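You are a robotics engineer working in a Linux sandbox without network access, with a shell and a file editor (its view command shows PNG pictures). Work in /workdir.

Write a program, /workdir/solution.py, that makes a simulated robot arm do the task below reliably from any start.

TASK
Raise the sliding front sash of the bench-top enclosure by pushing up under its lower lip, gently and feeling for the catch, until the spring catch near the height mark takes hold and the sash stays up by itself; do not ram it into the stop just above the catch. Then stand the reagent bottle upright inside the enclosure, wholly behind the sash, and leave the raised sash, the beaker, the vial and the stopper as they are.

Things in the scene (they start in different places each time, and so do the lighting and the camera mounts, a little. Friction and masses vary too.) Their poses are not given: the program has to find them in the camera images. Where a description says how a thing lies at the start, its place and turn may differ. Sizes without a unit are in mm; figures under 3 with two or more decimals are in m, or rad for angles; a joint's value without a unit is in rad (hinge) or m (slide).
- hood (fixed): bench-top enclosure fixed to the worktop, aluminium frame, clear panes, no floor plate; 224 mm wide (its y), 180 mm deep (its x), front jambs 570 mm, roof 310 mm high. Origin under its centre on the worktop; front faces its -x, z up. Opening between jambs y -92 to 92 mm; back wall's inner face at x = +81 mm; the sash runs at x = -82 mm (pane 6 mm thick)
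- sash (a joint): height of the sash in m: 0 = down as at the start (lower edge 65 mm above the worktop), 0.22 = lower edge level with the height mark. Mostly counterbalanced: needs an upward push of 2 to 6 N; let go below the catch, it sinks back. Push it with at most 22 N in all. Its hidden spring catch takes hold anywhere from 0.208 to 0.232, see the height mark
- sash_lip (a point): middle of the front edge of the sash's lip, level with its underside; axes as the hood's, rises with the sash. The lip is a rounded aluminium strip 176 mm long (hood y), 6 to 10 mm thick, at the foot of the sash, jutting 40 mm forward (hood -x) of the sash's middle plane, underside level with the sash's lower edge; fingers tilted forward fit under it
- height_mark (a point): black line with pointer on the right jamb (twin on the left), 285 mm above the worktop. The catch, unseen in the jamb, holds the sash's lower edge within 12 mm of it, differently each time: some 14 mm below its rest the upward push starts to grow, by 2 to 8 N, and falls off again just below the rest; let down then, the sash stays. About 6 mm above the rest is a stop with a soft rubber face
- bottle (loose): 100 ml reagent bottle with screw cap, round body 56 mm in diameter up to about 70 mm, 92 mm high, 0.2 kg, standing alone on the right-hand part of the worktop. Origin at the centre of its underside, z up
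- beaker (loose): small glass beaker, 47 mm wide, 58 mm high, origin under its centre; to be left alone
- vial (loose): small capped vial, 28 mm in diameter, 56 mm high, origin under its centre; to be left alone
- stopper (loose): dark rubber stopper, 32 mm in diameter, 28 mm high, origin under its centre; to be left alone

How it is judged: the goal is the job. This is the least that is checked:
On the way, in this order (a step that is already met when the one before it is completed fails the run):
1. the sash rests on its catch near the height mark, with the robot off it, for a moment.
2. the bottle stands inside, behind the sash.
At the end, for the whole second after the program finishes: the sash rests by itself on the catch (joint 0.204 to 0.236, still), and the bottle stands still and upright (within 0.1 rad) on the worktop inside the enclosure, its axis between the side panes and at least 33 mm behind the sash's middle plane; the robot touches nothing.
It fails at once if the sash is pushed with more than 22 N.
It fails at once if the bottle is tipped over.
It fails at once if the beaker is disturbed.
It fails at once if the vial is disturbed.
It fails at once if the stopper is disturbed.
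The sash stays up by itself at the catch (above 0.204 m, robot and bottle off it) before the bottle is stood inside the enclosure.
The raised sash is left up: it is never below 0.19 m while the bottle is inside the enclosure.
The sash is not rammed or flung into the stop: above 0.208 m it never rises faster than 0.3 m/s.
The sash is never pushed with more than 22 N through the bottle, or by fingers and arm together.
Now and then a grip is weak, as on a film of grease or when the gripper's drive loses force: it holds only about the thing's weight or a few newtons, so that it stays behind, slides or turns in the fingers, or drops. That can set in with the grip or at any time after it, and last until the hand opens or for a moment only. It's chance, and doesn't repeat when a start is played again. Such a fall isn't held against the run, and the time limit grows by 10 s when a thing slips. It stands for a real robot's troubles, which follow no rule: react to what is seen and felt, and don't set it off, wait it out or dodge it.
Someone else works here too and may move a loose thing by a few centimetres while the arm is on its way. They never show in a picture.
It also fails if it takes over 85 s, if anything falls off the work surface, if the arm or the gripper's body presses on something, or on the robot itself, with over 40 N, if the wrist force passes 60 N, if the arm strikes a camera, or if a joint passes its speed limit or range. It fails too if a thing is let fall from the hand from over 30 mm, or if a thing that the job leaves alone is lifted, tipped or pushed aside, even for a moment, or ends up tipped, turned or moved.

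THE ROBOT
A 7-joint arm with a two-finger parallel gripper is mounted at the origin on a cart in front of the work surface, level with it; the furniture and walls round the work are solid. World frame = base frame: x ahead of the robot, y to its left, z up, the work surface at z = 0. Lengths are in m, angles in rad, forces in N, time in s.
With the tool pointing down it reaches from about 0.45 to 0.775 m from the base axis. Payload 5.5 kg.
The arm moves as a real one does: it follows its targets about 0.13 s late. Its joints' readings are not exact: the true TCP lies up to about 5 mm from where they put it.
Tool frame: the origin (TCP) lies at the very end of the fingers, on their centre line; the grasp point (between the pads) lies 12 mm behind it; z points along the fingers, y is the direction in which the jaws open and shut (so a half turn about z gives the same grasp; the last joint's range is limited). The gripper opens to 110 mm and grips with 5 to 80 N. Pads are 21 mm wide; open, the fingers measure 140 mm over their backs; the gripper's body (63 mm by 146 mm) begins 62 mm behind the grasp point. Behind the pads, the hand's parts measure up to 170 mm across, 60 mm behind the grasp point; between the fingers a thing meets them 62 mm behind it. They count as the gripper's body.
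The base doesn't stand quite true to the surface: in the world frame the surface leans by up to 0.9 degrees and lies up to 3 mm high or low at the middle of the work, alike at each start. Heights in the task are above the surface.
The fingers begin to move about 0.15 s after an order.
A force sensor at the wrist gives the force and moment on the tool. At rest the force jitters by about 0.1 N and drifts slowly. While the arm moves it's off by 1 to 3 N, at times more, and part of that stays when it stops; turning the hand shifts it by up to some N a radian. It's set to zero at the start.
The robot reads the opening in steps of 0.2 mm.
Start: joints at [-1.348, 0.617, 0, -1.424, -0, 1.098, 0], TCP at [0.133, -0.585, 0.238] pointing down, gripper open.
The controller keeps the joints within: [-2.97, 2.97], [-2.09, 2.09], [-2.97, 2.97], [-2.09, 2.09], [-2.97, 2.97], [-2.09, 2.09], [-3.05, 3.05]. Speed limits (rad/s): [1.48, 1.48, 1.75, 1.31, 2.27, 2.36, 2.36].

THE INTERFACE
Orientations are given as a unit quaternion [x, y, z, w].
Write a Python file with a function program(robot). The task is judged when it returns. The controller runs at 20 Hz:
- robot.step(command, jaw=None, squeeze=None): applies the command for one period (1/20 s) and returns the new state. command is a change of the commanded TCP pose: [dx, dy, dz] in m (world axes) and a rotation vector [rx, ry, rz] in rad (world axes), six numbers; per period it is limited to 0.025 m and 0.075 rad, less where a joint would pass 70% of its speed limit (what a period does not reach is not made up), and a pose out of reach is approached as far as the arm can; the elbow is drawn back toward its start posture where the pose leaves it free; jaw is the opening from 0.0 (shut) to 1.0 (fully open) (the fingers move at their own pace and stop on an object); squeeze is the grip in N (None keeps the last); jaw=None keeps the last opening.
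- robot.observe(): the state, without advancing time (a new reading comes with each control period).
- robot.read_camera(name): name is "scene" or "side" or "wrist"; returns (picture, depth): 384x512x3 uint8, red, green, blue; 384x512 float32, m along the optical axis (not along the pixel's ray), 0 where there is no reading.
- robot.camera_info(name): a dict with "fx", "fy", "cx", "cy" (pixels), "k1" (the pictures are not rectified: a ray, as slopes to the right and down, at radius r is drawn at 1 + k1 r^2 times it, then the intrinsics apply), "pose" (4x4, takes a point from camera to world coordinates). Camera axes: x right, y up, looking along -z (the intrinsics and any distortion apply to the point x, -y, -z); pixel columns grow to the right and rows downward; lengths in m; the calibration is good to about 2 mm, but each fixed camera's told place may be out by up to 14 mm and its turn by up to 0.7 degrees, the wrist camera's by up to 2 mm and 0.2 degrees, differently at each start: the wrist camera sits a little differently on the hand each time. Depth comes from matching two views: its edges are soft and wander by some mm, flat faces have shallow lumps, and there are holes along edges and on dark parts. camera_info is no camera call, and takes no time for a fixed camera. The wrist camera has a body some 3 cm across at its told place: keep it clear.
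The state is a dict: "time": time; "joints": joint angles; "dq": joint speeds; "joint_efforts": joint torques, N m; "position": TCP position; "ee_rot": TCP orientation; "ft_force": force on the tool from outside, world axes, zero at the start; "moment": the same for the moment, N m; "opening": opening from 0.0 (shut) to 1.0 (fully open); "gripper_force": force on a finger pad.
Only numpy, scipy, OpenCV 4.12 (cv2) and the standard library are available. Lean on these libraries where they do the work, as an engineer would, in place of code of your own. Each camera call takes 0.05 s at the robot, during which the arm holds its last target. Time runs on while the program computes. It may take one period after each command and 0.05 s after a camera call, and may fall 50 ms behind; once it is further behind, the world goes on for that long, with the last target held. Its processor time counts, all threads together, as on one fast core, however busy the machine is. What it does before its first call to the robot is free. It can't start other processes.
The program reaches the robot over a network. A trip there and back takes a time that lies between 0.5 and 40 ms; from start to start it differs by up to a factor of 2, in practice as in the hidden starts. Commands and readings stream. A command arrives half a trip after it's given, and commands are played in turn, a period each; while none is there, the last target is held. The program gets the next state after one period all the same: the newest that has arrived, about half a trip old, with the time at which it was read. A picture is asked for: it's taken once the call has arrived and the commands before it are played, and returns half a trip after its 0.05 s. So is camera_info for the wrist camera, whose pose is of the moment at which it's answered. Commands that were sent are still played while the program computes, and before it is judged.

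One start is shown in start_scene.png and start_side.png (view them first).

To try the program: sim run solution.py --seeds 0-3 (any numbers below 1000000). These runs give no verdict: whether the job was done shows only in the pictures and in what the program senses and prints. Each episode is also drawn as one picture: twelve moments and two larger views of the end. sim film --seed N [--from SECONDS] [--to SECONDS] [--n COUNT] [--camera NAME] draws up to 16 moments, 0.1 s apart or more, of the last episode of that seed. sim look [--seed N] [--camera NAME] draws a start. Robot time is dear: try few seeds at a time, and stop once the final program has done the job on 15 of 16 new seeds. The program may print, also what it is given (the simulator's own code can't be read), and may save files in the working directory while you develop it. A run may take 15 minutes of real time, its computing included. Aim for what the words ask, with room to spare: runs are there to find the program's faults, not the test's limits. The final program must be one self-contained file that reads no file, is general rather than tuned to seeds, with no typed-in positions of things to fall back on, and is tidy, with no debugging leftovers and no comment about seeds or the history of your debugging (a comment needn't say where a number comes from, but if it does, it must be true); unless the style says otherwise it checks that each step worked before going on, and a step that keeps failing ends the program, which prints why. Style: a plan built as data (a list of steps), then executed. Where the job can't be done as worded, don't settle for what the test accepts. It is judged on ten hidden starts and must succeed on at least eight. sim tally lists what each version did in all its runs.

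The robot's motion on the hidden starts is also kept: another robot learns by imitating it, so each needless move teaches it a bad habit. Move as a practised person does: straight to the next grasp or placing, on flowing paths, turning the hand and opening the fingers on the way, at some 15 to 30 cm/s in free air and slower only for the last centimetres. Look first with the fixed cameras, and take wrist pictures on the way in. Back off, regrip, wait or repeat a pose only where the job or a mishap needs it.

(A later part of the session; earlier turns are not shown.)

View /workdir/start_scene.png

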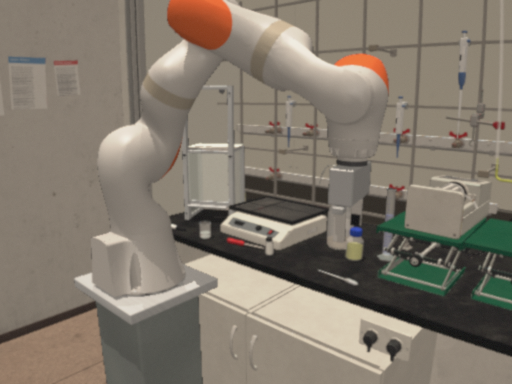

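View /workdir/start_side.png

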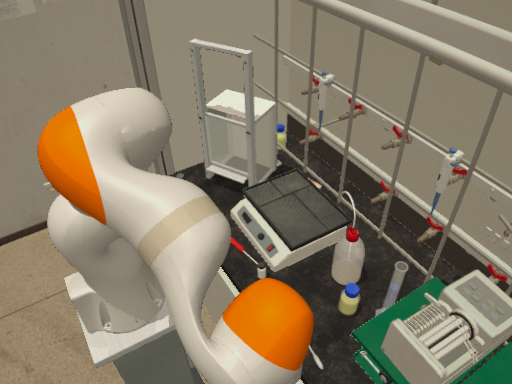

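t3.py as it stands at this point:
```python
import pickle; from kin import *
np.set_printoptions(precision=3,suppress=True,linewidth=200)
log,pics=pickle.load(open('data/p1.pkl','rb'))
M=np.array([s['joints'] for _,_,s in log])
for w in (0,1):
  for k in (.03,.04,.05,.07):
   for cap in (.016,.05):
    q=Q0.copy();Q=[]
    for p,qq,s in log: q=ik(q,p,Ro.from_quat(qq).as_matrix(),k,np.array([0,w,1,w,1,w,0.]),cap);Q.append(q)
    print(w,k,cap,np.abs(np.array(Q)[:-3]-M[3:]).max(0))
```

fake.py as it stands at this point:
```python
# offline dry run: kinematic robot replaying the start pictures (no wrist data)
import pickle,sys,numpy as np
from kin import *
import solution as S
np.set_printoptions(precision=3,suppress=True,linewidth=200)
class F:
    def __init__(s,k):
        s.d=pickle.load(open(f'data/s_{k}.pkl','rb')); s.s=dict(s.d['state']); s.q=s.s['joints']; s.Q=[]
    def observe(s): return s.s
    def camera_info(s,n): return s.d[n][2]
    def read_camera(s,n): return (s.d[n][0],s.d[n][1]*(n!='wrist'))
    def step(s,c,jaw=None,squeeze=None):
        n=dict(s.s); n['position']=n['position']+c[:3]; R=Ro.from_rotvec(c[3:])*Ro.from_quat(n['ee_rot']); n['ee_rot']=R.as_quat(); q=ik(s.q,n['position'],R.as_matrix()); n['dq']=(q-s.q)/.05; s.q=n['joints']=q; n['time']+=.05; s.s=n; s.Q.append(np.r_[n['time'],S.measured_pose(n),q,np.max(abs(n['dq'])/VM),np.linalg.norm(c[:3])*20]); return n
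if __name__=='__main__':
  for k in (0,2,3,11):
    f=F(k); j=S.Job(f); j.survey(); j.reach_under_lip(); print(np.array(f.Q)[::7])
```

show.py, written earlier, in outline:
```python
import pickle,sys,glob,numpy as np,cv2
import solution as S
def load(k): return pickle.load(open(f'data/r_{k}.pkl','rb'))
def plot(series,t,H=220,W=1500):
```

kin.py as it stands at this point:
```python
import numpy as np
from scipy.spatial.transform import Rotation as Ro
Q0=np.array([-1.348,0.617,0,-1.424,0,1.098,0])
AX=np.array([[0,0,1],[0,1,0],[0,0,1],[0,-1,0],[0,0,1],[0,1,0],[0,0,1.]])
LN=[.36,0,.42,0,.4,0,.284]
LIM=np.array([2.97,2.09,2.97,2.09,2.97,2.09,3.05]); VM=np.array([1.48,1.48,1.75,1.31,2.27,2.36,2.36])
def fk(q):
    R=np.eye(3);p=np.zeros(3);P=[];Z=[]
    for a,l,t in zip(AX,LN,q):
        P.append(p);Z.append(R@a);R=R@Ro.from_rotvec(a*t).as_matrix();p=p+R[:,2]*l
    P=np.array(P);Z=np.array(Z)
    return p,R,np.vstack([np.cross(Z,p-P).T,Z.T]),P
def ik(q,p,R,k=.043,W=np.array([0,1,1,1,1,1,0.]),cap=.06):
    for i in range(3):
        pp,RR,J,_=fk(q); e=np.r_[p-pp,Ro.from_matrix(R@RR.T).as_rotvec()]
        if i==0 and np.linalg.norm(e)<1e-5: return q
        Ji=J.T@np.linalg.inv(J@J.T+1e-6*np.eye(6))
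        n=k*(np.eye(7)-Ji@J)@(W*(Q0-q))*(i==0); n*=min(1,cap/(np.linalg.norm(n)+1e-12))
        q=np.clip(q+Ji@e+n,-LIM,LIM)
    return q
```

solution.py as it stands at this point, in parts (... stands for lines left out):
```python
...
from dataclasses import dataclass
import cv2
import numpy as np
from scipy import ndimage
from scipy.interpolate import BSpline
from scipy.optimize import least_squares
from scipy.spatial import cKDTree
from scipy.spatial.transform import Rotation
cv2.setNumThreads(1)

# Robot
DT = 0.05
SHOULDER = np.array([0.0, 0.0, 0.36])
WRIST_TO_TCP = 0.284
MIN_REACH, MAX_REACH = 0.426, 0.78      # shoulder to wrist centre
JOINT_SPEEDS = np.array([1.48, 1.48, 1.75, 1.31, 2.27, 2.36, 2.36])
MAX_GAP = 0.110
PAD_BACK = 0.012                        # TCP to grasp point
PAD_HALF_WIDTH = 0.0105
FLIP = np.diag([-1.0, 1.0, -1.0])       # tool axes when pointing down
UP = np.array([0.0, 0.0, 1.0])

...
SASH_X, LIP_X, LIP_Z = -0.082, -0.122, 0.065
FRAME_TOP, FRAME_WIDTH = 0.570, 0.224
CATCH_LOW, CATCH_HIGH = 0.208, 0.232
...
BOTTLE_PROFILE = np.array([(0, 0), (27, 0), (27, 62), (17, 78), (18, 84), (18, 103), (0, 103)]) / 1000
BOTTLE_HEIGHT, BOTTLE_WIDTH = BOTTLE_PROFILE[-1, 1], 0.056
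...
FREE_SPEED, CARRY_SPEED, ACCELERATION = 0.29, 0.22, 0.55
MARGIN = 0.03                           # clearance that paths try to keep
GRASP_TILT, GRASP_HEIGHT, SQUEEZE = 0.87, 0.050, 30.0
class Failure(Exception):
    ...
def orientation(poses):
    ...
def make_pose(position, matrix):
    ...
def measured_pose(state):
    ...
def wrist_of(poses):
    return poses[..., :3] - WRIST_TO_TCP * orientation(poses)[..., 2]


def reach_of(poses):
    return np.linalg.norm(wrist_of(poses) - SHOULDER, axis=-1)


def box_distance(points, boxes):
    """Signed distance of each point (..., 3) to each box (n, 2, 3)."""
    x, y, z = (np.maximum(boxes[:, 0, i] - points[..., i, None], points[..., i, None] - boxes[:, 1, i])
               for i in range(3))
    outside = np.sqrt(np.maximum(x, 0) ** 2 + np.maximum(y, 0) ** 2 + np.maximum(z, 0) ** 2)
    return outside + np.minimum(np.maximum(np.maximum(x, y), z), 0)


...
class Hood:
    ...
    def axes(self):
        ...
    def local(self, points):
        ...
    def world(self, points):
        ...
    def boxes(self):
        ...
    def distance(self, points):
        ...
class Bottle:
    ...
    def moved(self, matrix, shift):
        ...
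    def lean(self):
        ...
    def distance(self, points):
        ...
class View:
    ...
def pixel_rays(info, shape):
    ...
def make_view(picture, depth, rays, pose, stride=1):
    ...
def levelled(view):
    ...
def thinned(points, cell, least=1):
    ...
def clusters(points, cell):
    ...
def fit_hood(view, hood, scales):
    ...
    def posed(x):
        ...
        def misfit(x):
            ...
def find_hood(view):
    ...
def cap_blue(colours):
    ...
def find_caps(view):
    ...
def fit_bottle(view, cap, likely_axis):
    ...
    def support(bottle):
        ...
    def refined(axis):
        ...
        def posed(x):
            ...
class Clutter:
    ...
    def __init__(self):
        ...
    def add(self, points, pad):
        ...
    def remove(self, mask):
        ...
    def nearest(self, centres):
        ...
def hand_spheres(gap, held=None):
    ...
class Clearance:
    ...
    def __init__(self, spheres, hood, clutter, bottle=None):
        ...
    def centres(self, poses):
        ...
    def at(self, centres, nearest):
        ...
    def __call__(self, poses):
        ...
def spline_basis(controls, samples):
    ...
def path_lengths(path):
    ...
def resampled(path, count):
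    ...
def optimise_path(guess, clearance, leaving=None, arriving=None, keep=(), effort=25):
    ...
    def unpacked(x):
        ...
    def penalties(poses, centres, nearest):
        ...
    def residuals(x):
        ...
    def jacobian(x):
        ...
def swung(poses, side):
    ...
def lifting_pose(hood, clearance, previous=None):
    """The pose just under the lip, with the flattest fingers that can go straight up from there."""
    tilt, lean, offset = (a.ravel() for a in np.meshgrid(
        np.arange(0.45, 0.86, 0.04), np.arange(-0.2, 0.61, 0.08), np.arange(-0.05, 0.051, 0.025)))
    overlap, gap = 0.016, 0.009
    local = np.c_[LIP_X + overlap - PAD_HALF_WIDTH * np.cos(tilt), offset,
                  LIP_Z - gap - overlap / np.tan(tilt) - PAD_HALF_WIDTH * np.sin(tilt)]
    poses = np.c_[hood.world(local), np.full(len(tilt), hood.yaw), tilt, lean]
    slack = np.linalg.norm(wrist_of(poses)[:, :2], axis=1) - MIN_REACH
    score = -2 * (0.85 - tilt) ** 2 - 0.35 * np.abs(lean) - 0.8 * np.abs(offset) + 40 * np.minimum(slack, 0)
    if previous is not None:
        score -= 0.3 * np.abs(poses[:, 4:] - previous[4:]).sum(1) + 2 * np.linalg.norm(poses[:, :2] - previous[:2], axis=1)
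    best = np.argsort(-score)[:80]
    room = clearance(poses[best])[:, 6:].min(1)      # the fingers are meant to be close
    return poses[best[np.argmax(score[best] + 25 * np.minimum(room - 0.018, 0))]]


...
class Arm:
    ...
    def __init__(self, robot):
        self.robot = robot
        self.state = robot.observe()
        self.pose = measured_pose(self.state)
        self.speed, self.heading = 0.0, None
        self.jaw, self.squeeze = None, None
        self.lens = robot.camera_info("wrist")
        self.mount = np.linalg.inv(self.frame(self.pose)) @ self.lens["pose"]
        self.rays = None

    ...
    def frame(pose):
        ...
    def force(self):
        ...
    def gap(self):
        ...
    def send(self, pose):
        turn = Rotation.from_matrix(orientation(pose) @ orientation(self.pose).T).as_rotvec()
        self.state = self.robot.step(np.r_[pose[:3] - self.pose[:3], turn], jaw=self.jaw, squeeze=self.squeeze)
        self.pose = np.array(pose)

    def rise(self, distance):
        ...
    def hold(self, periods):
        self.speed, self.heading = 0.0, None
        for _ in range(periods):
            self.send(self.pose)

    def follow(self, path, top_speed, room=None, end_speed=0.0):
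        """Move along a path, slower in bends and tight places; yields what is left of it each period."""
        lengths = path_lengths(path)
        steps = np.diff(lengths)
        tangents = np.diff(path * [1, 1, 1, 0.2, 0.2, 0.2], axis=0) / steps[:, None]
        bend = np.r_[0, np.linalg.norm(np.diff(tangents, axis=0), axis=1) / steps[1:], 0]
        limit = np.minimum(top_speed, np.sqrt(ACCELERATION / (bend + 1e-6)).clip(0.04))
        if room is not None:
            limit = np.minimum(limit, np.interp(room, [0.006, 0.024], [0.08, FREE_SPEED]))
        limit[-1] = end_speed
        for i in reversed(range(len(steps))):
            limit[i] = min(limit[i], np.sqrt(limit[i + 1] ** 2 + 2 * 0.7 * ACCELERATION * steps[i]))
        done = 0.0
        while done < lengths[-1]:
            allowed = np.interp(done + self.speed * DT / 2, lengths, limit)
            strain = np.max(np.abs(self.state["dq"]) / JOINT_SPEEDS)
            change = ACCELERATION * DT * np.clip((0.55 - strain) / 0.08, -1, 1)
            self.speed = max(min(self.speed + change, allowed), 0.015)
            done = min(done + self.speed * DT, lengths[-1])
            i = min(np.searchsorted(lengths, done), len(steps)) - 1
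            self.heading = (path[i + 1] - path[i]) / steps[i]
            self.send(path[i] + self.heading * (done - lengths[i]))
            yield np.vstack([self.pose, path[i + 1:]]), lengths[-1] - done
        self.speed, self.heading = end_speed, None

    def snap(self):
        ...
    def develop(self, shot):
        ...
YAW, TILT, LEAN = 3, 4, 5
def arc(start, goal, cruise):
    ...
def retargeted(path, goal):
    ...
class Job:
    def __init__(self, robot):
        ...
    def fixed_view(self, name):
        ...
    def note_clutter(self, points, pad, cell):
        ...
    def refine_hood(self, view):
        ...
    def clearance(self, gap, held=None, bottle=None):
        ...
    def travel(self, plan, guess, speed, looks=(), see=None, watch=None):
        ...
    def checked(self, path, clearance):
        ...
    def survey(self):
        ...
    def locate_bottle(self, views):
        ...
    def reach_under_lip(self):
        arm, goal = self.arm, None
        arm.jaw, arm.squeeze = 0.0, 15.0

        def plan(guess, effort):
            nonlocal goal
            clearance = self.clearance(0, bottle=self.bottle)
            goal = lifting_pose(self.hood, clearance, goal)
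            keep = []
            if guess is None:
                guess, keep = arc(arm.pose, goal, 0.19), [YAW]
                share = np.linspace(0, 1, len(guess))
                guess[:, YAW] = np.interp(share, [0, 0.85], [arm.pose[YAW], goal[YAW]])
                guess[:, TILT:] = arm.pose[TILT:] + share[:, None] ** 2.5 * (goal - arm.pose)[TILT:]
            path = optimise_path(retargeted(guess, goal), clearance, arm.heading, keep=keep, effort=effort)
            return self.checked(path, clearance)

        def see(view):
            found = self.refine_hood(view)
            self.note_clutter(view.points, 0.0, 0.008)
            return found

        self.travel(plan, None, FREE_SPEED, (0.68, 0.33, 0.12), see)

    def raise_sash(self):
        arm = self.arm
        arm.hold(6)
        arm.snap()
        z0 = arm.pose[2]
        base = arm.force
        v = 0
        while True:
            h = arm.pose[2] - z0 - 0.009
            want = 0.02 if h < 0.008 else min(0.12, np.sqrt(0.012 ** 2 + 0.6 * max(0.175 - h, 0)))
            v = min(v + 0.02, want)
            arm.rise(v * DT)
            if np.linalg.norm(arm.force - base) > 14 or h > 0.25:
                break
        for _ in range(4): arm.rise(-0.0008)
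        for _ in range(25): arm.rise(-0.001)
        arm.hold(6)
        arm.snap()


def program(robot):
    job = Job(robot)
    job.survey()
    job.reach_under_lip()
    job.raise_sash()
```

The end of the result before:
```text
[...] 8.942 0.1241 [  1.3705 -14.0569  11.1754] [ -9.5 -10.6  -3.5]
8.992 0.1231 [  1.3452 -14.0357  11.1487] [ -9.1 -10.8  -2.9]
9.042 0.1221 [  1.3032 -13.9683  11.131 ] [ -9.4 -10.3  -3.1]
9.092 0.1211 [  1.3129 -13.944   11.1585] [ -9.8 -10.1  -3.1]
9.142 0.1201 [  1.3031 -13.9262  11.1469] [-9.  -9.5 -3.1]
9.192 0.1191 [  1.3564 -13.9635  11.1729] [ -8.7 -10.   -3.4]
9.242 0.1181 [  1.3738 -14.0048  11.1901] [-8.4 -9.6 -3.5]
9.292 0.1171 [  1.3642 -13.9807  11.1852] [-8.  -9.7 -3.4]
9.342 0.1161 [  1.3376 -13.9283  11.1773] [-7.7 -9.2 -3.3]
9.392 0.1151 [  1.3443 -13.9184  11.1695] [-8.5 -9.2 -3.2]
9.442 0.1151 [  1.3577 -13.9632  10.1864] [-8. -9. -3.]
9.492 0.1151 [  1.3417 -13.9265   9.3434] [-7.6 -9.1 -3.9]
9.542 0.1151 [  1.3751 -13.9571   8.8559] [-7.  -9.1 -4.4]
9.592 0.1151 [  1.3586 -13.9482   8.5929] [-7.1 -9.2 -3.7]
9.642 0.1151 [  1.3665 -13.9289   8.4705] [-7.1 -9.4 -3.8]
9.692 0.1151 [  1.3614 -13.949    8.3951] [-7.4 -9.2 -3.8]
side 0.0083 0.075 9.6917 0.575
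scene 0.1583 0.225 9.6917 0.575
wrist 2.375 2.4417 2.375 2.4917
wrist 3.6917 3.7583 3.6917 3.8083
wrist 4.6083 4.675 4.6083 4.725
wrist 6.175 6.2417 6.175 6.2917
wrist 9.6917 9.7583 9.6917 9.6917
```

```bash
cd /workdir; cat > t3.py <<'E'
import pickle; from kin import *
np.set_printoptions(precision=3,suppress=True,linewidth=200)
log,pics,ev=pickle.load(open('data/r_0.pkl','rb'))
M=np.array([s['joints'] for _,_,s in log]); T=np.array([s['time'] for _,_,s in log]); D=np.array([s['dq'] for _,_,s in log])
A=[];B=[]
for i in range(4,len(M)-1,5):
    J=fk(M[i])[2]; n=np.linalg.svd(J)[2][-1]; n*=np.sign(n[0]); dq=(M[i+1]-M[i-1])/2
    print(round(T[i],2),'null %.4f'%(n@dq),M[i],n*(Q0-M[i]),D[i]/VM)
log2,_=pickle.load(open('data/p1.pkl','rb'))
for M in (M,np.array([s['joints'] for _,_,s in log2])):
  for i in range(4,len(M)-1):
    J=fk(M[i])[2]; n=np.linalg.svd(J)[2][-1]; n*=np.sign(n[0]); dq=(M[i+1]-M[i-1])/2
    if np.linalg.norm(dq)>.004: A.append(np.r_[n*(Q0-M[i]),(n*dq)[1:]]); B.append(n@dq)
A=np.array(A);B=np.array(B)
for c in (7,13):
    x=np.linalg.lstsq(A[:,:c],B)[0]; print(x,(A[:,:c]@x-B).std(),B.std())
E
python3 t3.py
```

```text
0.78 null 0.0001 [-1.34   0.614  0.003 -1.432 -0.003  1.093  0.001] [-0.004 -0.     0.002  0.     0.001 -0.     0.   ] [ 0.065 -0.023  0.021 -0.068 -0.013 -0.027  0.005]
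1.02 null 0.0005 [-1.293  0.6    0.021 -1.47  -0.016  1.064  0.007] [-0.026 -0.     0.014 -0.     0.007 -0.     0.002] [ 0.189 -0.047  0.059 -0.156 -0.035 -0.069  0.017]
1.27 null 0.0014 [-1.205  0.584  0.053 -1.524 -0.041  1.017  0.022] [-0.068 -0.     0.036  0.     0.018 -0.001  0.007] [ 0.27  -0.035  0.077 -0.157 -0.049 -0.081  0.029]
1.52 null 0.0023 [-1.101  0.574  0.085 -1.57  -0.07   0.971  0.041] [-0.118 -0.001  0.057 -0.     0.031 -0.002  0.014] [ 0.287 -0.023  0.068 -0.128 -0.051 -0.078  0.036]
1.78 null 0.0032 [-0.992  0.566  0.112 -1.61  -0.1    0.925  0.064] [-0.171 -0.001  0.075 -0.     0.045 -0.005  0.022] [ 0.303 -0.023  0.058 -0.117 -0.056 -0.078  0.041]
2.02 null 0.0039 [-0.876  0.555  0.135 -1.649 -0.134  0.878  0.09 ] [-0.227 -0.002  0.089 -0.     0.061 -0.008  0.031] [ 0.32  -0.033  0.047 -0.119 -0.063 -0.081  0.047]
2.28 null 0.0047 [-0.754  0.541  0.153 -1.689 -0.173  0.828  0.121] [-0.287 -0.003  0.099 -0.     0.08  -0.012  0.043] [ 0.343 -0.047  0.032 -0.132 -0.075 -0.087  0.058]
2.59 null 0.0042 [-0.613  0.52   0.162 -1.738 -0.223  0.772  0.164] [-0.358 -0.004  0.104 -0.     0.104 -0.019  0.059] [ 0.298 -0.046  0.005 -0.12  -0.077 -0.076  0.069]
2.84 null 0.0059 [-0.472  0.499  0.159 -1.789 -0.282  0.717  0.223] [-0.431 -0.004  0.101  0.     0.131 -0.026  0.082] [ 0.427 -0.063 -0.024 -0.174 -0.124 -0.1    0.126]
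3.09 null 0.0050 [-0.304  0.475  0.141 -1.85  -0.365  0.658  0.315] [-0.52  -0.005  0.089 -0.     0.169 -0.038  0.116] [ 0.478 -0.063 -0.054 -0.199 -0.171 -0.099  0.184]
3.34 null 0.0056 [-0.116  0.453  0.108 -1.918 -0.476  0.601  0.442] [-0.624 -0.004  0.067 -0.     0.217 -0.053  0.163] [ 0.546 -0.049 -0.106 -0.213 -0.216 -0.091  0.244]
3.59 null 0.0058 [ 0.097  0.445  0.051 -1.983 -0.611  0.555  0.609] [-0.743 -0.002  0.032  0.     0.274 -0.073  0.22 ] [ 0.597  0.014 -0.153 -0.171 -0.246 -0.063  0.307]
3.91 null 0.0021 [ 0.31   0.466 -0.01  -2.028 -0.757  0.531  0.807] [-0.859  0.    -0.006 -0.     0.334 -0.095  0.283] [ 0.421  0.078 -0.108 -0.066 -0.187 -0.014  0.261]
4.16 null 0.0045 [ 0.514  0.521 -0.069 -2.046 -0.896  0.525  1.024] [-0.96   0.002 -0.043 -0.     0.395 -0.121  0.344] [ 0.611  0.203 -0.17  -0.033 -0.246 -0.018  0.408]
4.41 null 0.0046 [ 0.717  0.6   -0.143 -2.05  -1.023  0.507  1.263] [-1.042  0.001 -0.087 -0.     0.461 -0.152  0.409] [ 0.515  0.228 -0.187  0.001 -0.21  -0.052  0.416]
4.72 null 0.0039 [ 0.976  0.73  -0.276 -2.05  -1.218  0.438  1.67 ] [-1.135 -0.01  -0.163  0.     0.559 -0.22   0.484] [ 0.335  0.184 -0.165  0.001 -0.19  -0.067  0.375]
4.97 null 0.0011 [ 1.127  0.822 -0.375 -2.048 -1.392  0.385  2.   ] [-1.234 -0.03  -0.225  0.     0.57  -0.289  0.39 ] [ 0.424  0.275 -0.249 -0.011 -0.414 -0.095  0.675]
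5.22 null 0.0020 [ 1.238  0.903 -0.44  -2.053 -1.639  0.371  2.378] [-1.375 -0.056 -0.28   0.     0.298 -0.352 -0.218] [ 0.112  0.121 -0.002 -0.013 -0.35   0.06   0.46 ]
5.48 null -0.0033 [ 1.252  0.939 -0.422 -2.047 -1.79   0.421  2.577] [-1.372 -0.062 -0.263  0.     0.062 -0.324 -0.672] [-0.035  0.096  0.085  0.09  -0.181  0.105  0.215]
5.72 null -0.0048 [ 1.235  0.959 -0.409 -2.    -1.802  0.442  2.588] [-1.352 -0.064 -0.256  0.     0.094 -0.313 -0.68 ] [-0.051  0.004  0.01   0.128  0.066 -0.    -0.092]
5.98 null -0.0015 [ 1.222  0.957 -0.403 -1.98  -1.78   0.444  2.555] [-1.347 -0.062 -0.255 -0.     0.146 -0.313 -0.604] [-0.012 -0.003  0.008  0.015  0.011  0.002 -0.018]
6.29 null -0.0000 [ 1.22   0.957 -0.402 -1.979 -1.778  0.444  2.551] [-1.346 -0.062 -0.254 -0.     0.15  -0.313 -0.597] [-0.    -0.001 -0.     0.     0.001 -0.    -0.001]
6.54 null -0.0023 [ 1.217  0.947 -0.398 -1.981 -1.771  0.447  2.538] [-1.35  -0.059 -0.253  0.     0.163 -0.31  -0.568] [-0.01  -0.038  0.01  -0.012  0.019  0.005 -0.032]
6.79 null -0.0046 [ 1.214  0.934 -0.396 -1.985 -1.76   0.449  2.518] [-1.354 -0.056 -0.253 -0.     0.18  -0.308 -0.526] [-0.023 -0.042  0.02  -0.012  0.018  0.012 -0.037]
7.04 null -0.0064 [ 1.202  0.917 -0.382 -1.989 -1.75   0.46   2.495] [-1.358 -0.051 -0.246 -0.     0.199 -0.301 -0.479] [-0.04  -0.047  0.04  -0.012  0.016  0.022 -0.041]
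7.29 null -0.0041 [ 1.192  0.895 -0.37  -1.994 -1.734  0.468  2.463] [-1.364 -0.045 -0.241 -0.     0.224 -0.293 -0.418] [-0.016 -0.103  0.013 -0.03   0.061  0.009 -0.096]
7.54 null -0.0041 [ 1.186  0.832 -0.365 -2.009 -1.672  0.475  2.367] [-1.376 -0.033 -0.242 -0.     0.293 -0.28  -0.235] [-0.017 -0.207  0.011 -0.048  0.14   0.015 -0.204]
7.79 null -0.0002 [ 1.18   0.755 -0.361 -2.022 -1.587  0.486  2.24 ] [-1.383 -0.019 -0.242  0.     0.362 -0.258 -0.033] [-0.009 -0.206  0.005 -0.032  0.156  0.02  -0.22 ]
8.04 null -0.0005 [ 1.172  0.681 -0.352 -2.03  -1.502  0.503  2.114] [-1.385 -0.008 -0.238  0.     0.403 -0.23   0.116] [-0.019 -0.129  0.017 -0.011  0.093  0.024 -0.132]
8.29 null -0.0007 [ 1.169  0.674 -0.349 -2.03  -1.496  0.507  2.103] [-1.385 -0.007 -0.236 -0.     0.403 -0.226  0.124] [-0.002  0.026  0.002  0.001 -0.022 -0.003  0.029]
8.54 null -0.0004 [ 1.169  0.685 -0.348 -2.029 -1.511  0.504  2.124] [-1.385 -0.009 -0.236 -0.     0.398 -0.231  0.103] [ 0.002  0.033 -0.001  0.003 -0.027 -0.005  0.037]
8.79 null -0.0015 [ 1.169  0.698 -0.349 -2.028 -1.526  0.502  2.146] [-1.385 -0.01  -0.236 -0.     0.392 -0.235  0.079] [-0.007  0.032  0.009  0.003 -0.029 -0.001  0.037]
9.04 null -0.0002 [ 1.168  0.71  -0.346 -2.027 -1.542  0.501  2.168] [-1.385 -0.012 -0.234 -0.     0.384 -0.239  0.052] [ 0.001  0.034 -0.001  0.004 -0.026 -0.004  0.037]
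9.29 null -0.0005 [ 1.167  0.722 -0.346 -2.026 -1.558  0.499  2.19 ] [-1.384 -0.014 -0.234  0.     0.376 -0.243  0.024] [-0.001  0.034  0.002  0.005 -0.027 -0.002  0.037]
9.54 null -0.0006 [ 1.166  0.733 -0.344 -2.025 -1.571  0.499  2.208] [-1.384 -0.015 -0.232  0.     0.369 -0.246 -0.001] [-0.004  0.012  0.004  0.002 -0.01   0.     0.013]
[ 0.003 -0.109  0.024  0.     0.038  0.026 -0.002] 0.0025696087723645214 0.007887953778469584
[ 0.001 -0.067  0.025  0.     0.029  0.02  -0.001  0.883  0.389 -0.     0.147 -0.756  0.259] 0.0016988236247783013 0.007887953778469584
```

```bash
cd /workdir; cat > t3.py <<'E'
import pickle; from kin import *
from scipy.optimize import least_squares
np.set_printoptions(precision=3,suppress=True,linewidth=200)
L=[np.array([l[2]['joints'] for l in pickle.load(open(f,'rb'))[0]]) for f in('data/r_0.pkl','data/p1.pkl')]
R=[]
for M in L:
  for i in range(4,len(M)-1):
    J=fk(M[i])[2]; dq=(M[i+1]-M[i-1])/2
    if np.linalg.norm(dq)>.004: R.append((M[i],J,dq,np.linalg.svd(J)[2][-1],fk(M[i])[3]))
def res(x,mode):
    o=[]
    for q,J,dq,n,P in R:
        w=np.exp(np.r_[0,x[:6]]) if mode&1 else np.ones(7)
        Ji=(J/w).T@np.linalg.inv((J/w)@J.T); g=x[6:13]*(Q0-q)
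        if mode&2: g=np.clip(g,-x[13],x[13])
        o.append(n@(Ji@J@dq+(np.eye(7)-Ji@J)@g-dq))
    return np.r_[o,1e-3*x[:6]]
for mode in range(4):
    r=least_squares(res,np.r_[np.zeros(6),np.full(7,.03),.02],args=(mode,),loss='soft_l1',f_scale=.001); print(mode,r.x,r.fun.std(),np.median(abs(r.fun)))
E
python3 t3.py
```

```text
0 [ 0.     0.     0.     0.     0.     0.     0.003 -0.096  0.022  0.238  0.036  0.03  -0.001  0.02 ] 0.0024814444750672587 0.0009398141217512568
1 [-1.894 -0.047 -0.004  0.052  1.167 -0.042  0.001 -0.346  0.026  8.621  0.034  0.009 -0.     0.02 ] 0.0019071719767284059 0.0007404186228216204
2 [ 0.     0.     0.     0.     0.     0.    -0.002 -0.043  0.017 -0.206  0.048  0.026 -0.003  0.02 ] 0.0023758757507477742 0.001071341087634999
3 [ 0.978  0.409 -0.     0.65  -0.703 -0.138  0.022  0.028  0.     0.03   0.029 -0.007  0.003 -0.014] 0.0036603694141376128 0.001637912464666825
```

```bash
cd /workdir; sed -i 's/k=.043,W=np.array(\[0,1,1,1,1,1,0.\])/k=.036,W=np.array([0,0,.67,0,1,.8,0.])/' kin.py
python3 - <<'E'
s=open('base.py').read()
s=s.replace('''JOINT_SPEEDS = np''','''JOINT_AXES = np.array([(0, 0, 1), (0, 1, 0), (0, 0, 1), (0, -1, 0), (0, 0, 1), (0, 1, 0), (0, 0, 1.0)])
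LINK_LENGTHS = (0.36, 0, 0.42, 0, 0.40, 0, WRIST_TO_TCP)
JOINT_SPEEDS = np''')
s=s.replace('''def box_distance(''','''def twist(start, end):
    """Shift and rotation vector from one pose to another."""
    return np.r_[end[:3] - start[:3], Rotation.from_matrix(orientation(end) @ orientation(start).T).as_rotvec()]


def joint_change(joints, motion):
    """The least change of the joints that gives the TCP this small twist."""
    matrix, point, axes, points = np.eye(3), np.zeros(3), [], []
    for axis, turn, length in zip(JOINT_AXES, Rotation.from_rotvec(JOINT_AXES * joints[:, None]).as_matrix(), LINK_LENGTHS):
        axes.append(matrix @ axis)
        points.append(point)
        matrix = matrix @ turn
        point = point + length * matrix[:, 2]
    return np.linalg.pinv(np.c_[np.cross(axes, point - np.array(points)), axes].T) @ motion


def box_distance(''')
s=s.replace('''        turn = Rotation.from_matrix(orientation(pose) @ orientation(self.pose).T).as_rotvec()
        self.state = self.robot.step(np.r_[pose[:3] - self.pose[:3], turn], jaw=self.jaw, squeeze=self.squeeze)
        self.pose = np.array(pose)
''','''        before = self.state["time"]
        self.state = self.robot.step(twist(self.pose, pose), jaw=self.jaw, squeeze=self.squeeze)
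        for _ in range(min(max(round((self.state["time"] - before) / DT), 1), 20)):
            self.expected += 0.47 * (0.75 * self.earlier + 0.25 * self.pose - self.expected)
            self.earlier = self.pose
        self.pose = np.array(pose)

    def make_up_lost_motion(self):
        """The controller drops what it cannot do in a period: notice it, so that the next command adds it."""
        scale = np.array([1, 1, 1, 0.3, 0.3, 0.3])
        error = measured_pose(self.state) - self.expected
        error[3] = (error[3] + np.pi) % (2 * np.pi) - np.pi
        tolerance = 0.001 + 0.35 * np.linalg.norm((self.pose - self.expected) * scale)
        lost = 0.4 * error * max(0.0, 1 - tolerance / (np.linalg.norm(error * scale) + 1e-9))
        self.pose, self.earlier, self.expected = self.pose + lost, self.earlier + lost, self.expected + lost

    def joint_speed_limit(self, heading):
        """The path speed that keeps the joints at about half their speed limits."""
        joints = np.asarray(self.state["joints"])
        joints = joints + joint_change(joints, twist(measured_pose(self.state), self.pose))
        rates = joint_change(joints, twist(self.pose, self.pose + 1e-3 * heading)) / 1e-3
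        return 0.55 / np.max(np.abs(rates) / JOINT_SPEEDS)
''')
s=s.replace('''        self.speed, self.heading = 0.0, None
        self.jaw,''','''        self.earlier, self.expected = self.pose, self.pose.copy()    # a model of the arm's lag
        self.speed, self.heading = 0.0, None
        self.jaw,''')
s=s.replace('''            strain = np.max(np.abs(self.state["dq"]) / JOINT_SPEEDS)
            change = ACCELERATION * DT * np.clip((0.55 - strain) / 0.08, -1, 1)
            self.speed = max(min(self.speed + change, allowed), 0.015)
''','''            if self.heading is not None:
                allowed = min(allowed, self.joint_speed_limit(self.heading))
            self.speed = max(min(self.speed + ACCELERATION * DT, allowed), 0.015)
''')
s=s.replace('''            self.send(path[i] + self.heading''','''            self.make_up_lost_motion()
            self.send(path[i] + self.heading''')
s=s.replace("score = -2 * (0.85 - tilt) ** 2 - 0.35 * np.abs(lean)","score = -2 * (0.78 - tilt) ** 2 - 0.5 * np.abs(lean)").replace("np.arange(0.45, 0.86, 0.04), np.arange(-0.2, 0.61, 0.08)","np.arange(0.5, 0.79, 0.028), np.arange(-0.21, 0.57, 0.07)")
open('base.py','w').write(s)
s=open('job.py').read()
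s=s.replace("(0.68, 0.33, 0.12)","(0.68, 0.25, 0.1)")
a=s.index('    def raise_sash'); b=s.index('def program')
s=s[:a]+'''    def raise_sash(self):
        arm = self.arm
        arm.hold(6)
        arm.snap()
        z0 = arm.pose[2]
        base = arm.force
        v = 0
        while True:
            h = arm.pose[2] - z0 - 0.009
            want = 0.04 if h < 0.006 else min(0.12, np.sqrt(0.012 ** 2 + 0.5 * max(0.18 - h, 0)))
            v = min(v + 0.02, want)
            f = arm.force - base
            side = f[:2] * max(0, 1 - (1.0 + 0.2 * abs(f[2])) / np.linalg.norm(f[:2]))
            arm.send(arm.pose + np.r_[side * 3e-5, v * DT, 0, 0, 0])
            if np.linalg.norm(arm.force - base) > 14 or h > 0.25:
                break
        arm.rise(-0.003)
        for _ in range(20): arm.rise(-0.001)
        arm.hold(6)
        arm.snap()


'''+s[b:]
open('job.py','w').write(s)
E
cat base.py job.py > solution.py; OMP_NUM_THREADS=1 python3 fake.py | awk 'NR%2==0' ; sim run dev.py --seeds 0; python3 show.py 1
```

View /workdir/a.png

```text
 [ 0.6    0.166 -0.561  0.233 -1.276  0.01  -0.001 -1.299  0.586  0.022 -1.489 -0.013  1.057  0.001  0.208  0.183]
 [ 1.3    0.306 -0.445  0.214 -0.949  0.049 -0.006 -1.062  0.499  0.12  -1.692 -0.064  0.906  0.029  0.261  0.283]
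 [ 2.     0.426 -0.287  0.198 -0.565  0.103 -0.011 -0.775  0.451  0.218 -1.833 -0.118  0.767  0.062  0.292  0.284]
 [ 2.7    0.475 -0.101  0.175 -0.155  0.147  0.004 -0.447  0.423  0.284 -1.969 -0.195  0.625  0.11   0.346  0.277]
 [ 3.4    0.453  0.086  0.124  0.21   0.16   0.047  0.028  0.482  0.227 -2.072 -0.35   0.463  0.318  0.565  0.284]
 [ 4.1    0.446  0.226  0.064  0.304  0.323  0.035  0.612  0.638 -0.098 -2.084 -0.413  0.127  0.646  0.554  0.169]
 [ 4.8    0.462  0.315  0.035  0.325  0.54  -0.     1.015  0.827 -0.385 -2.044 -0.192 -0.183  0.69   0.123  0.068]]
 [ 0.6    0.168 -0.566  0.231 -1.269  0.006  0.004 -1.294  0.6    0.022 -1.47  -0.018  1.066  0.001  0.163  0.183]
 [ 1.3    0.318 -0.463  0.208 -0.911  0.037  0.027 -1.033  0.554  0.106 -1.618 -0.101  0.936  0.025  0.293  0.282]
 [ 2.     0.442 -0.31   0.196 -0.501  0.108  0.084 -0.697  0.495  0.162 -1.765 -0.219  0.786  0.095  0.358  0.282]
 [ 2.7    0.506 -0.126  0.188 -0.079  0.219  0.201 -0.25   0.425  0.131 -1.935 -0.438  0.599  0.306  0.512  0.277]
 [ 3.4    0.502  0.042  0.165  0.305  0.312  0.379  0.369  0.437 -0.091 -2.081 -0.853  0.454  0.794  0.627  0.219]
 [ 4.1    0.468  0.178  0.1    0.492  0.397  0.542  0.988  0.688 -0.349 -2.09  -1.205  0.432  1.483  0.519  0.195]
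 [ 4.8    0.455  0.276  0.046  0.511  0.658  0.546  1.404  1.    -0.57  -2.025 -1.516  0.339  2.276  0.236  0.098]
[[ 0.267  0.134 -0.584  0.237 -1.345  0.002  0.    -1.347  0.615  0.001 -1.427 -0.001  1.098 -0.001  0.033  0.027]
 [ 0.967  0.23  -0.504  0.224 -1.063  0.03   0.002 -1.202  0.521  0.08  -1.622 -0.048  0.97  -0.044  0.264  0.267]
 [ 1.667  0.362 -0.359  0.207 -0.603  0.082  0.005 -0.949  0.438  0.203 -1.82  -0.106  0.813 -0.096  0.259  0.286]
 [ 2.367  0.449 -0.182  0.191 -0.116  0.144  0.007 -0.671  0.398  0.321 -1.957 -0.148  0.668 -0.155  0.276  0.283]
 [ 3.067  0.475  0.011  0.162  0.365  0.218  0.    -0.373  0.428  0.413 -2.052 -0.186  0.497 -0.221  0.307  0.283]
 [ 3.767  0.484  0.181  0.084  0.606  0.395 -0.018  0.03   0.625  0.299 -2.087 -0.215  0.087 -0.156  0.483  0.257]
 [ 4.467  0.507  0.266  0.037  0.645  0.578 -0.009  0.257  0.801  0.191 -2.041 -0.123 -0.249 -0.168  0.075  0.061]]
 [ 0.6    0.16  -0.556  0.234 -1.27   0.014  0.016 -1.294  0.567  0.015 -1.516 -0.028  1.044  0.003  0.298  0.178]
 [ 1.3    0.278 -0.422  0.219 -0.913  0.073  0.095 -1.002  0.41   0.082 -1.819 -0.169  0.846  0.096  0.352  0.277]
 [ 2.     0.393 -0.267  0.199 -0.477  0.141  0.228 -0.559  0.361  0.115 -1.989 -0.428  0.703  0.356  0.496  0.27 ]
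 [ 2.7    0.451 -0.115  0.164 -0.048  0.161  0.481  0.024  0.456  0.023 -2.064 -0.847  0.701  0.816  0.566  0.212]
 [ 3.4    0.452 -0.011  0.133  0.17   0.176  0.677  0.446  0.595 -0.066 -2.08  -1.039  0.79   1.159  0.355  0.14 ]
 [ 4.1    0.43   0.083  0.104  0.287  0.266  0.796  0.793  0.736 -0.129 -2.066 -1.079  0.859  1.46   0.33   0.155]
 [ 4.8    0.397  0.243  0.051  0.331  0.619  0.686  1.227  0.926 -0.22  -1.981 -1.146  0.789  2.033  0.323  0.224]
 [ 5.5    0.409  0.327  0.039  0.347  0.752  0.576  1.391  1.014 -0.333 -1.871 -1.148  0.701  2.145  0.106  0.052]]
seed 0: ran (16.15 s, 0.22 s of it while the program computed)
  peaks (forces smoothed over 0.04 s; joint_speed as a share of its limit): {'wrist_N': 16.11, 'joint_speed': 0.58}
  printed:
    solution.py:737: RuntimeWarning: divide by zero encountered in scalar divide
      side = f[:2] * max(0, 1 - (1.0 + 0.2 * abs(f[2])) / np.linalg.norm(f[:2]))
    saved 1
seed 0 drawn, picture: /workdir/pics/film_16_0.png
1 run
0.00 fit_hood cpu 0.030 (array([0.5903, 0.3286, 0.0014, 0.354 , 0.    ]), 461)
0.00 lifting_pose cpu 0.024 [0.4655 0.3357 0.0285 0.354  0.612  0.07  ]
0.00 path cpu 0.248 len 1.080 room 0.0054@119/1 reach 0.4256 [0.4655 0.3357 0.0285 0.354  0.612  0.07  ]
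2.12 fit_hood cpu 0.004 (array([0.5903, 0.3286, 0.0014, 0.354 , 0.    ]), 0)
3.69 fit_hood cpu 0.016 (array([0.5949, 0.33  , 0.0022, 0.3523, 0.    ]), 300)
3.74 lifting_pose cpu 0.022 [0.4703 0.3374 0.0304 0.3523 0.64   0.07  ]
3.74 path cpu 0.096 len 0.224 room 0.0053@119/1 reach 0.4259 [0.4703 0.3374 0.0304 0.3523 0.64   0.07  ]
4.71 fit_hood cpu 0.024 (array([0.5955, 0.328 , 0.0033, 0.3554, 0.    ]), 349)
4.76 lifting_pose cpu 0.017 [0.4707 0.335  0.0305 0.3554 0.612  0.07  ]
4.76 path cpu 0.100 len 0.083 room 0.0054@119/1 reach 0.4255 [0.4707 0.335  0.0305 0.3554 0.612  0.07  ]
```

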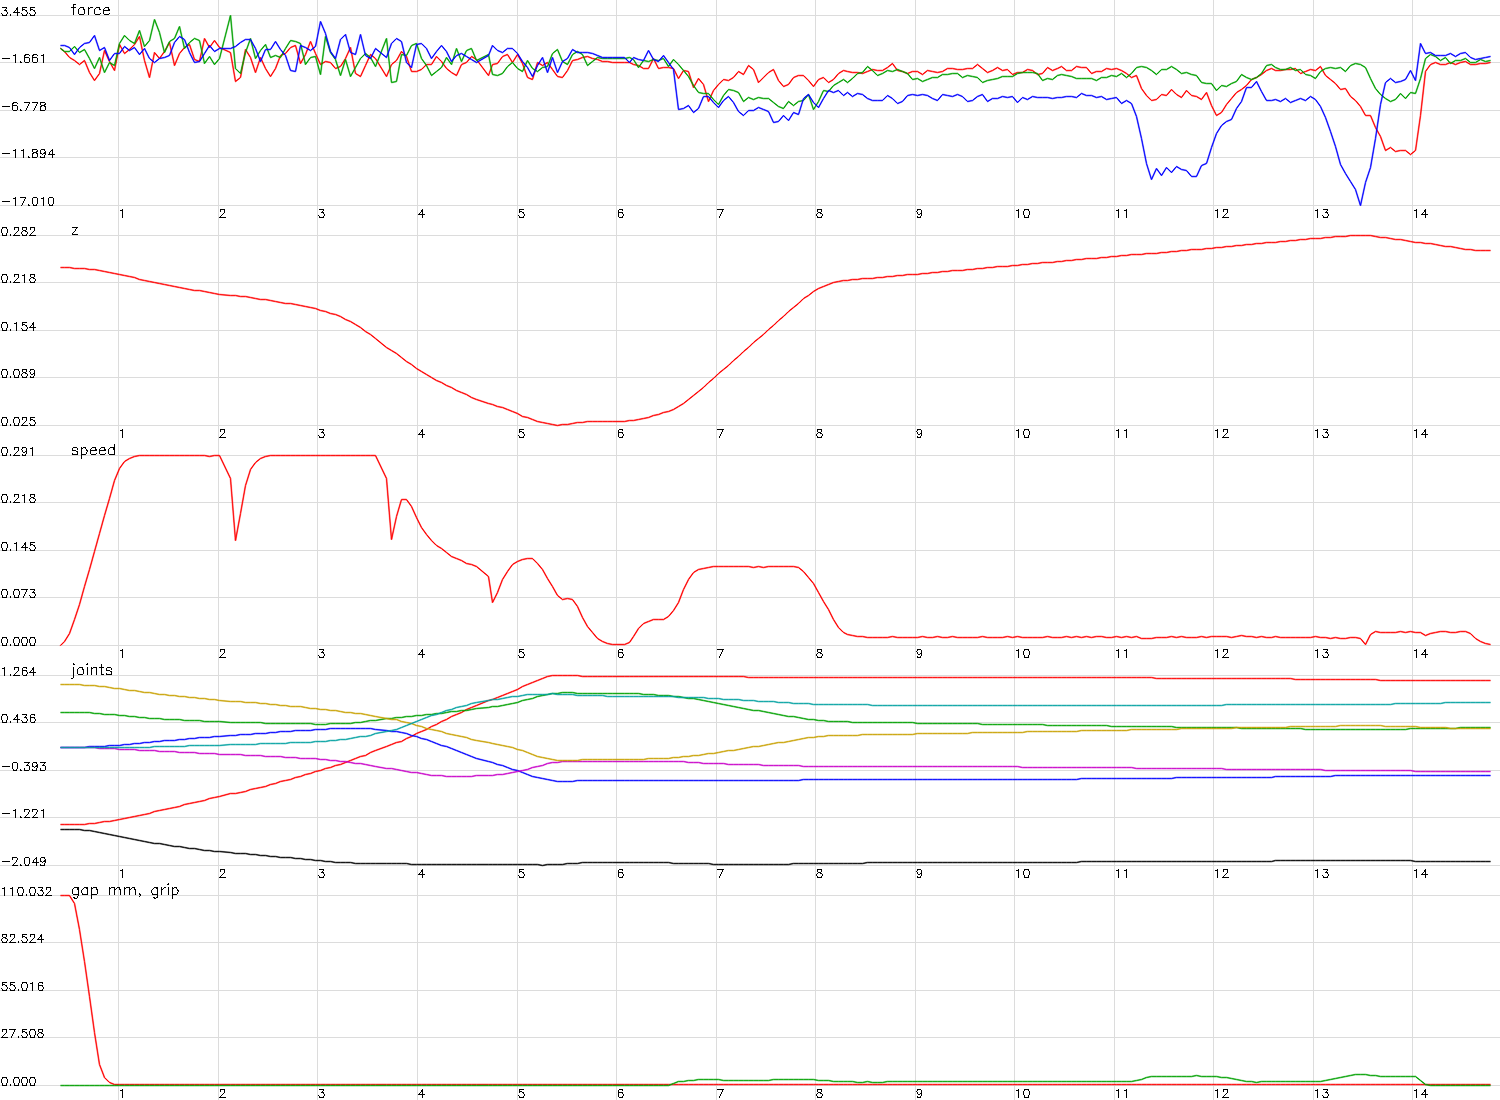

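```bash
cd /workdir; python3 - <<'E'
from show import *
log,pics,ev=load(1)
for i,l in enumerate(log):
    s=l[2]
    if 6.1<s['time']<6.8 or s['time']>11 and i%2: print(round(s['time'],3),'h %.4f'%(s['position'][2]-.0305-.009),s['position'][:2],s['ft_force'].round(1))
for k in (0,1):
  log,pics,ev=load(k)
  lens=[e[2] for e in ev if e[0]=='info' and e[1]=='wrist'][0]
  mount=np.linalg.inv(S.Arm.frame(S.measured_pose(pics[0][3])))@lens['pose']; rays=S.pixel_rays(lens,(384,512))
  for p in pics[3:]:
    a,b=S.measured_pose(p[3]),S.measured_pose(p[4]); print(p[3]['time'],p[4]['time'],(b-a)[:3])
    for f in (0,.5,1,1.5):
        v=S.make_view(p[1],p[2],rays,S.Arm.frame(a+f*(b-a))@mount,3)
        h,n=S.fit_hood(v,S.Hood(np.array([.595,.329,.002]),.353,.228 if p[3]['time']>14 else 0),(.01,.005,.003,.002)); print('  ',f,h.origin,round(h.yaw,4),n)
        if np.linalg.norm((b-a)[:3])<.001: 
            l=h.local(v.points); m=(l[:,0]>-.108)&(l[:,0]<-.094)&(abs(l[:,1])<.07)&(l[:,2]>.04); print('   lip',np.percentile(l[m,2],[10,50,90]),m.sum()); break
E
```

```text
6.125 h -0.0088 [0.4707 0.3349] [-1.7 -1.2 -1.6]
6.175 h -0.0082 [0.4706 0.335 ] [-1.9 -1.4 -1.2]
6.225 h -0.0069 [0.4706 0.335 ] [-2.  -2.1 -1.3]
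6.275 h -0.0053 [0.4706 0.335 ] [-2.3 -1.4 -1.4]
6.325 h -0.0035 [0.4707 0.3349] [-2.3 -1.6 -0.3]
6.375 h -0.0016 [0.4707 0.3349] [-1.2 -1.3 -1.3]
6.425 h 0.0004 [0.4707 0.335 ] [-2.4 -1.4 -1.6]
6.475 h 0.0024 [0.4707 0.335 ] [-2.2 -1.2 -0.9]
6.525 h 0.0045 [0.4706 0.335 ] [-2.2 -2.1 -1.6]
6.575 h 0.0072 [0.4706 0.335 ] [-2.3 -1.4 -2.4]
6.625 h 0.0104 [0.4704 0.3348] [-3.4 -1.9 -6.7]
6.675 h 0.0146 [0.4704 0.3348] [-2.5 -2.5 -6.7]
6.725 h 0.0196 [0.4704 0.3347] [-2.6 -3.2 -6.3]
6.775 h 0.0252 [0.4704 0.3346] [-4.3 -4.1 -7. ]
11.025 h 0.2136 [0.4694 0.3322] [-2.3 -3.2 -5.5]
11.125 h 0.2148 [0.4694 0.3322] [-2.8 -3.3 -5.7]
11.225 h 0.2160 [0.4693 0.3322] [-3.1 -2.2 -7.4]
11.325 h 0.2170 [0.4691 0.3321] [ -5.2  -2.3 -12.6]
11.425 h 0.2180 [0.469 0.332] [ -5.6  -3.  -13.1]
11.525 h 0.2192 [0.469 0.332] [ -5.2  -2.4 -13. ]
11.625 h 0.2204 [0.4689 0.3319] [ -5.1  -2.4 -12.9]
11.725 h 0.2216 [0.4689 0.3319] [ -4.7  -2.7 -13.3]
11.825 h 0.2227 [0.4689 0.3318] [ -5.3  -3.1 -13.9]
11.925 h 0.2239 [0.4689 0.3318] [ -4.9  -3.9 -12.5]
12.025 h 0.2252 [0.4689 0.3319] [-7.3 -4.7 -9.3]
12.125 h 0.2265 [0.4689 0.3319] [-6.2 -4.3 -8. ]
12.225 h 0.2278 [0.4688 0.3318] [-4.9 -3.7 -6.6]
12.325 h 0.2292 [0.4688 0.3318] [-4.1 -3.3 -4.4]
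12.425 h 0.2304 [0.4688 0.3317] [-3.2 -3.3 -3.7]
12.525 h 0.2317 [0.4687 0.3318] [-2.5 -1.9 -5.7]
12.625 h 0.2328 [0.4686 0.3318] [-2.5 -2.2 -5.6]
12.725 h 0.2341 [0.4686 0.3317] [-2.4 -2.4 -5.5]
12.825 h 0.2352 [0.4686 0.3317] [-2.3 -2.5 -5.8]
12.925 h 0.2364 [0.4686 0.3317] [-2.6 -3.  -5.8]
13.025 h 0.2376 [0.4686 0.3317] [-2.6 -3.4 -5.7]
13.125 h 0.2388 [0.4686 0.3316] [-3.  -2.4 -7.6]
13.225 h 0.2398 [0.4684 0.3316] [ -3.9  -2.4 -10.7]
13.325 h 0.2408 [0.4683 0.3315] [ -4.5  -2.6 -13.6]
13.425 h 0.2419 [0.4682 0.3314] [ -5.8  -1.8 -15.3]
13.525 h 0.2424 [0.4681 0.3314] [ -7.4  -2.2 -14.6]
13.625 h 0.2406 [0.4682 0.3314] [-8.7 -4.4 -9.8]
13.725 h 0.2387 [0.4683 0.3314] [-11.2  -5.6  -3.8]
13.825 h 0.2367 [0.4683 0.3315] [-11.3  -5.6  -3.9]
13.925 h 0.2347 [0.4683 0.3315] [-11.1  -5.5  -3.5]
14.025 h 0.2327 [0.4683 0.3315] [-11.2  -5.   -3.6]
14.125 h 0.2311 [0.4686 0.3318] [-2.7 -1.3 -0.7]
14.225 h 0.2293 [0.4688 0.3319] [-1.7 -1.  -0.9]
14.325 h 0.2272 [0.4687 0.332 ] [-1.8 -1.1 -0.9]
14.425 h 0.2253 [0.4688 0.332 ] [-1.9 -1.5 -1. ]
14.525 h 0.2232 [0.4688 0.3319] [-1.6 -1.2 -0.6]
14.625 h 0.2219 [0.4688 0.3319] [-1.9 -1.7 -1.3]
14.725 h 0.2215 [0.4688 0.3319] [-1.8 -1.5 -1.1]
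3.6917 3.7583 [-0.003   0.0145 -0.0033]
   0 [0.595 0.329 0.002] 0.353 0
   0.5 [0.595 0.329 0.002] 0.353 0
   1 [0.595 0.329 0.002] 0.353 0
   1.5 [ 0.5949  0.3224 -0.0016] 0.3703 3
4.6083 4.675 [-0.0028  0.0119 -0.0081]
   0 [0.5968 0.3232 0.0053] 0.3503 319
   0.5 [0.5946 0.3293 0.0012] 0.3539 307
   1 [ 0.5935  0.3335 -0.0017] 0.3471 301
   1.5 [ 0.5941  0.3324 -0.0056] 0.3424 281
6.175 6.2417 [0. 0. 0.]
   0 [0.5954 0.3268 0.0026] 0.3561 422
   lip [0.0707 0.0717 0.0726] 909
9.6917 9.7583 [ 0.  0. -0.]
   0 [0.5952 0.3255 0.0032] 0.3547 239
   lip [0.1412 0.1421 0.1432] 827
3.575 3.6417 [-0.0012  0.0175 -0.0075]
   0 [0.5994 0.3191 0.006 ] 0.3317 334
   0.5 [0.5951 0.3298 0.0022] 0.3507 301
   1 [ 0.5909  0.3403 -0.0014] 0.3728 276
   1.5 [ 0.6045  0.3204 -0.0053] 0.2034 284
4.5917 4.6583 [-0.0003  0.0068 -0.0038]
   0 [0.5962 0.3246 0.0053] 0.3551 352
   0.5 [0.5956 0.328  0.0033] 0.3551 349
   1 [0.5952 0.3309 0.0011] 0.3532 339
   1.5 [ 0.5947  0.3341 -0.0002] 0.3523 370
5.9583 6.025 [0. 0. 0.]
   0 [0.5953 0.3272 0.0045] 0.3544 273
   lip [0.0695 0.0704 0.0713] 1067
14.775 14.8417 [-0.  0. -0.]
   0 [0.5951 0.3231 0.0033] 0.3573 254
   lip [0.2929 0.2938 0.2948] 984
```

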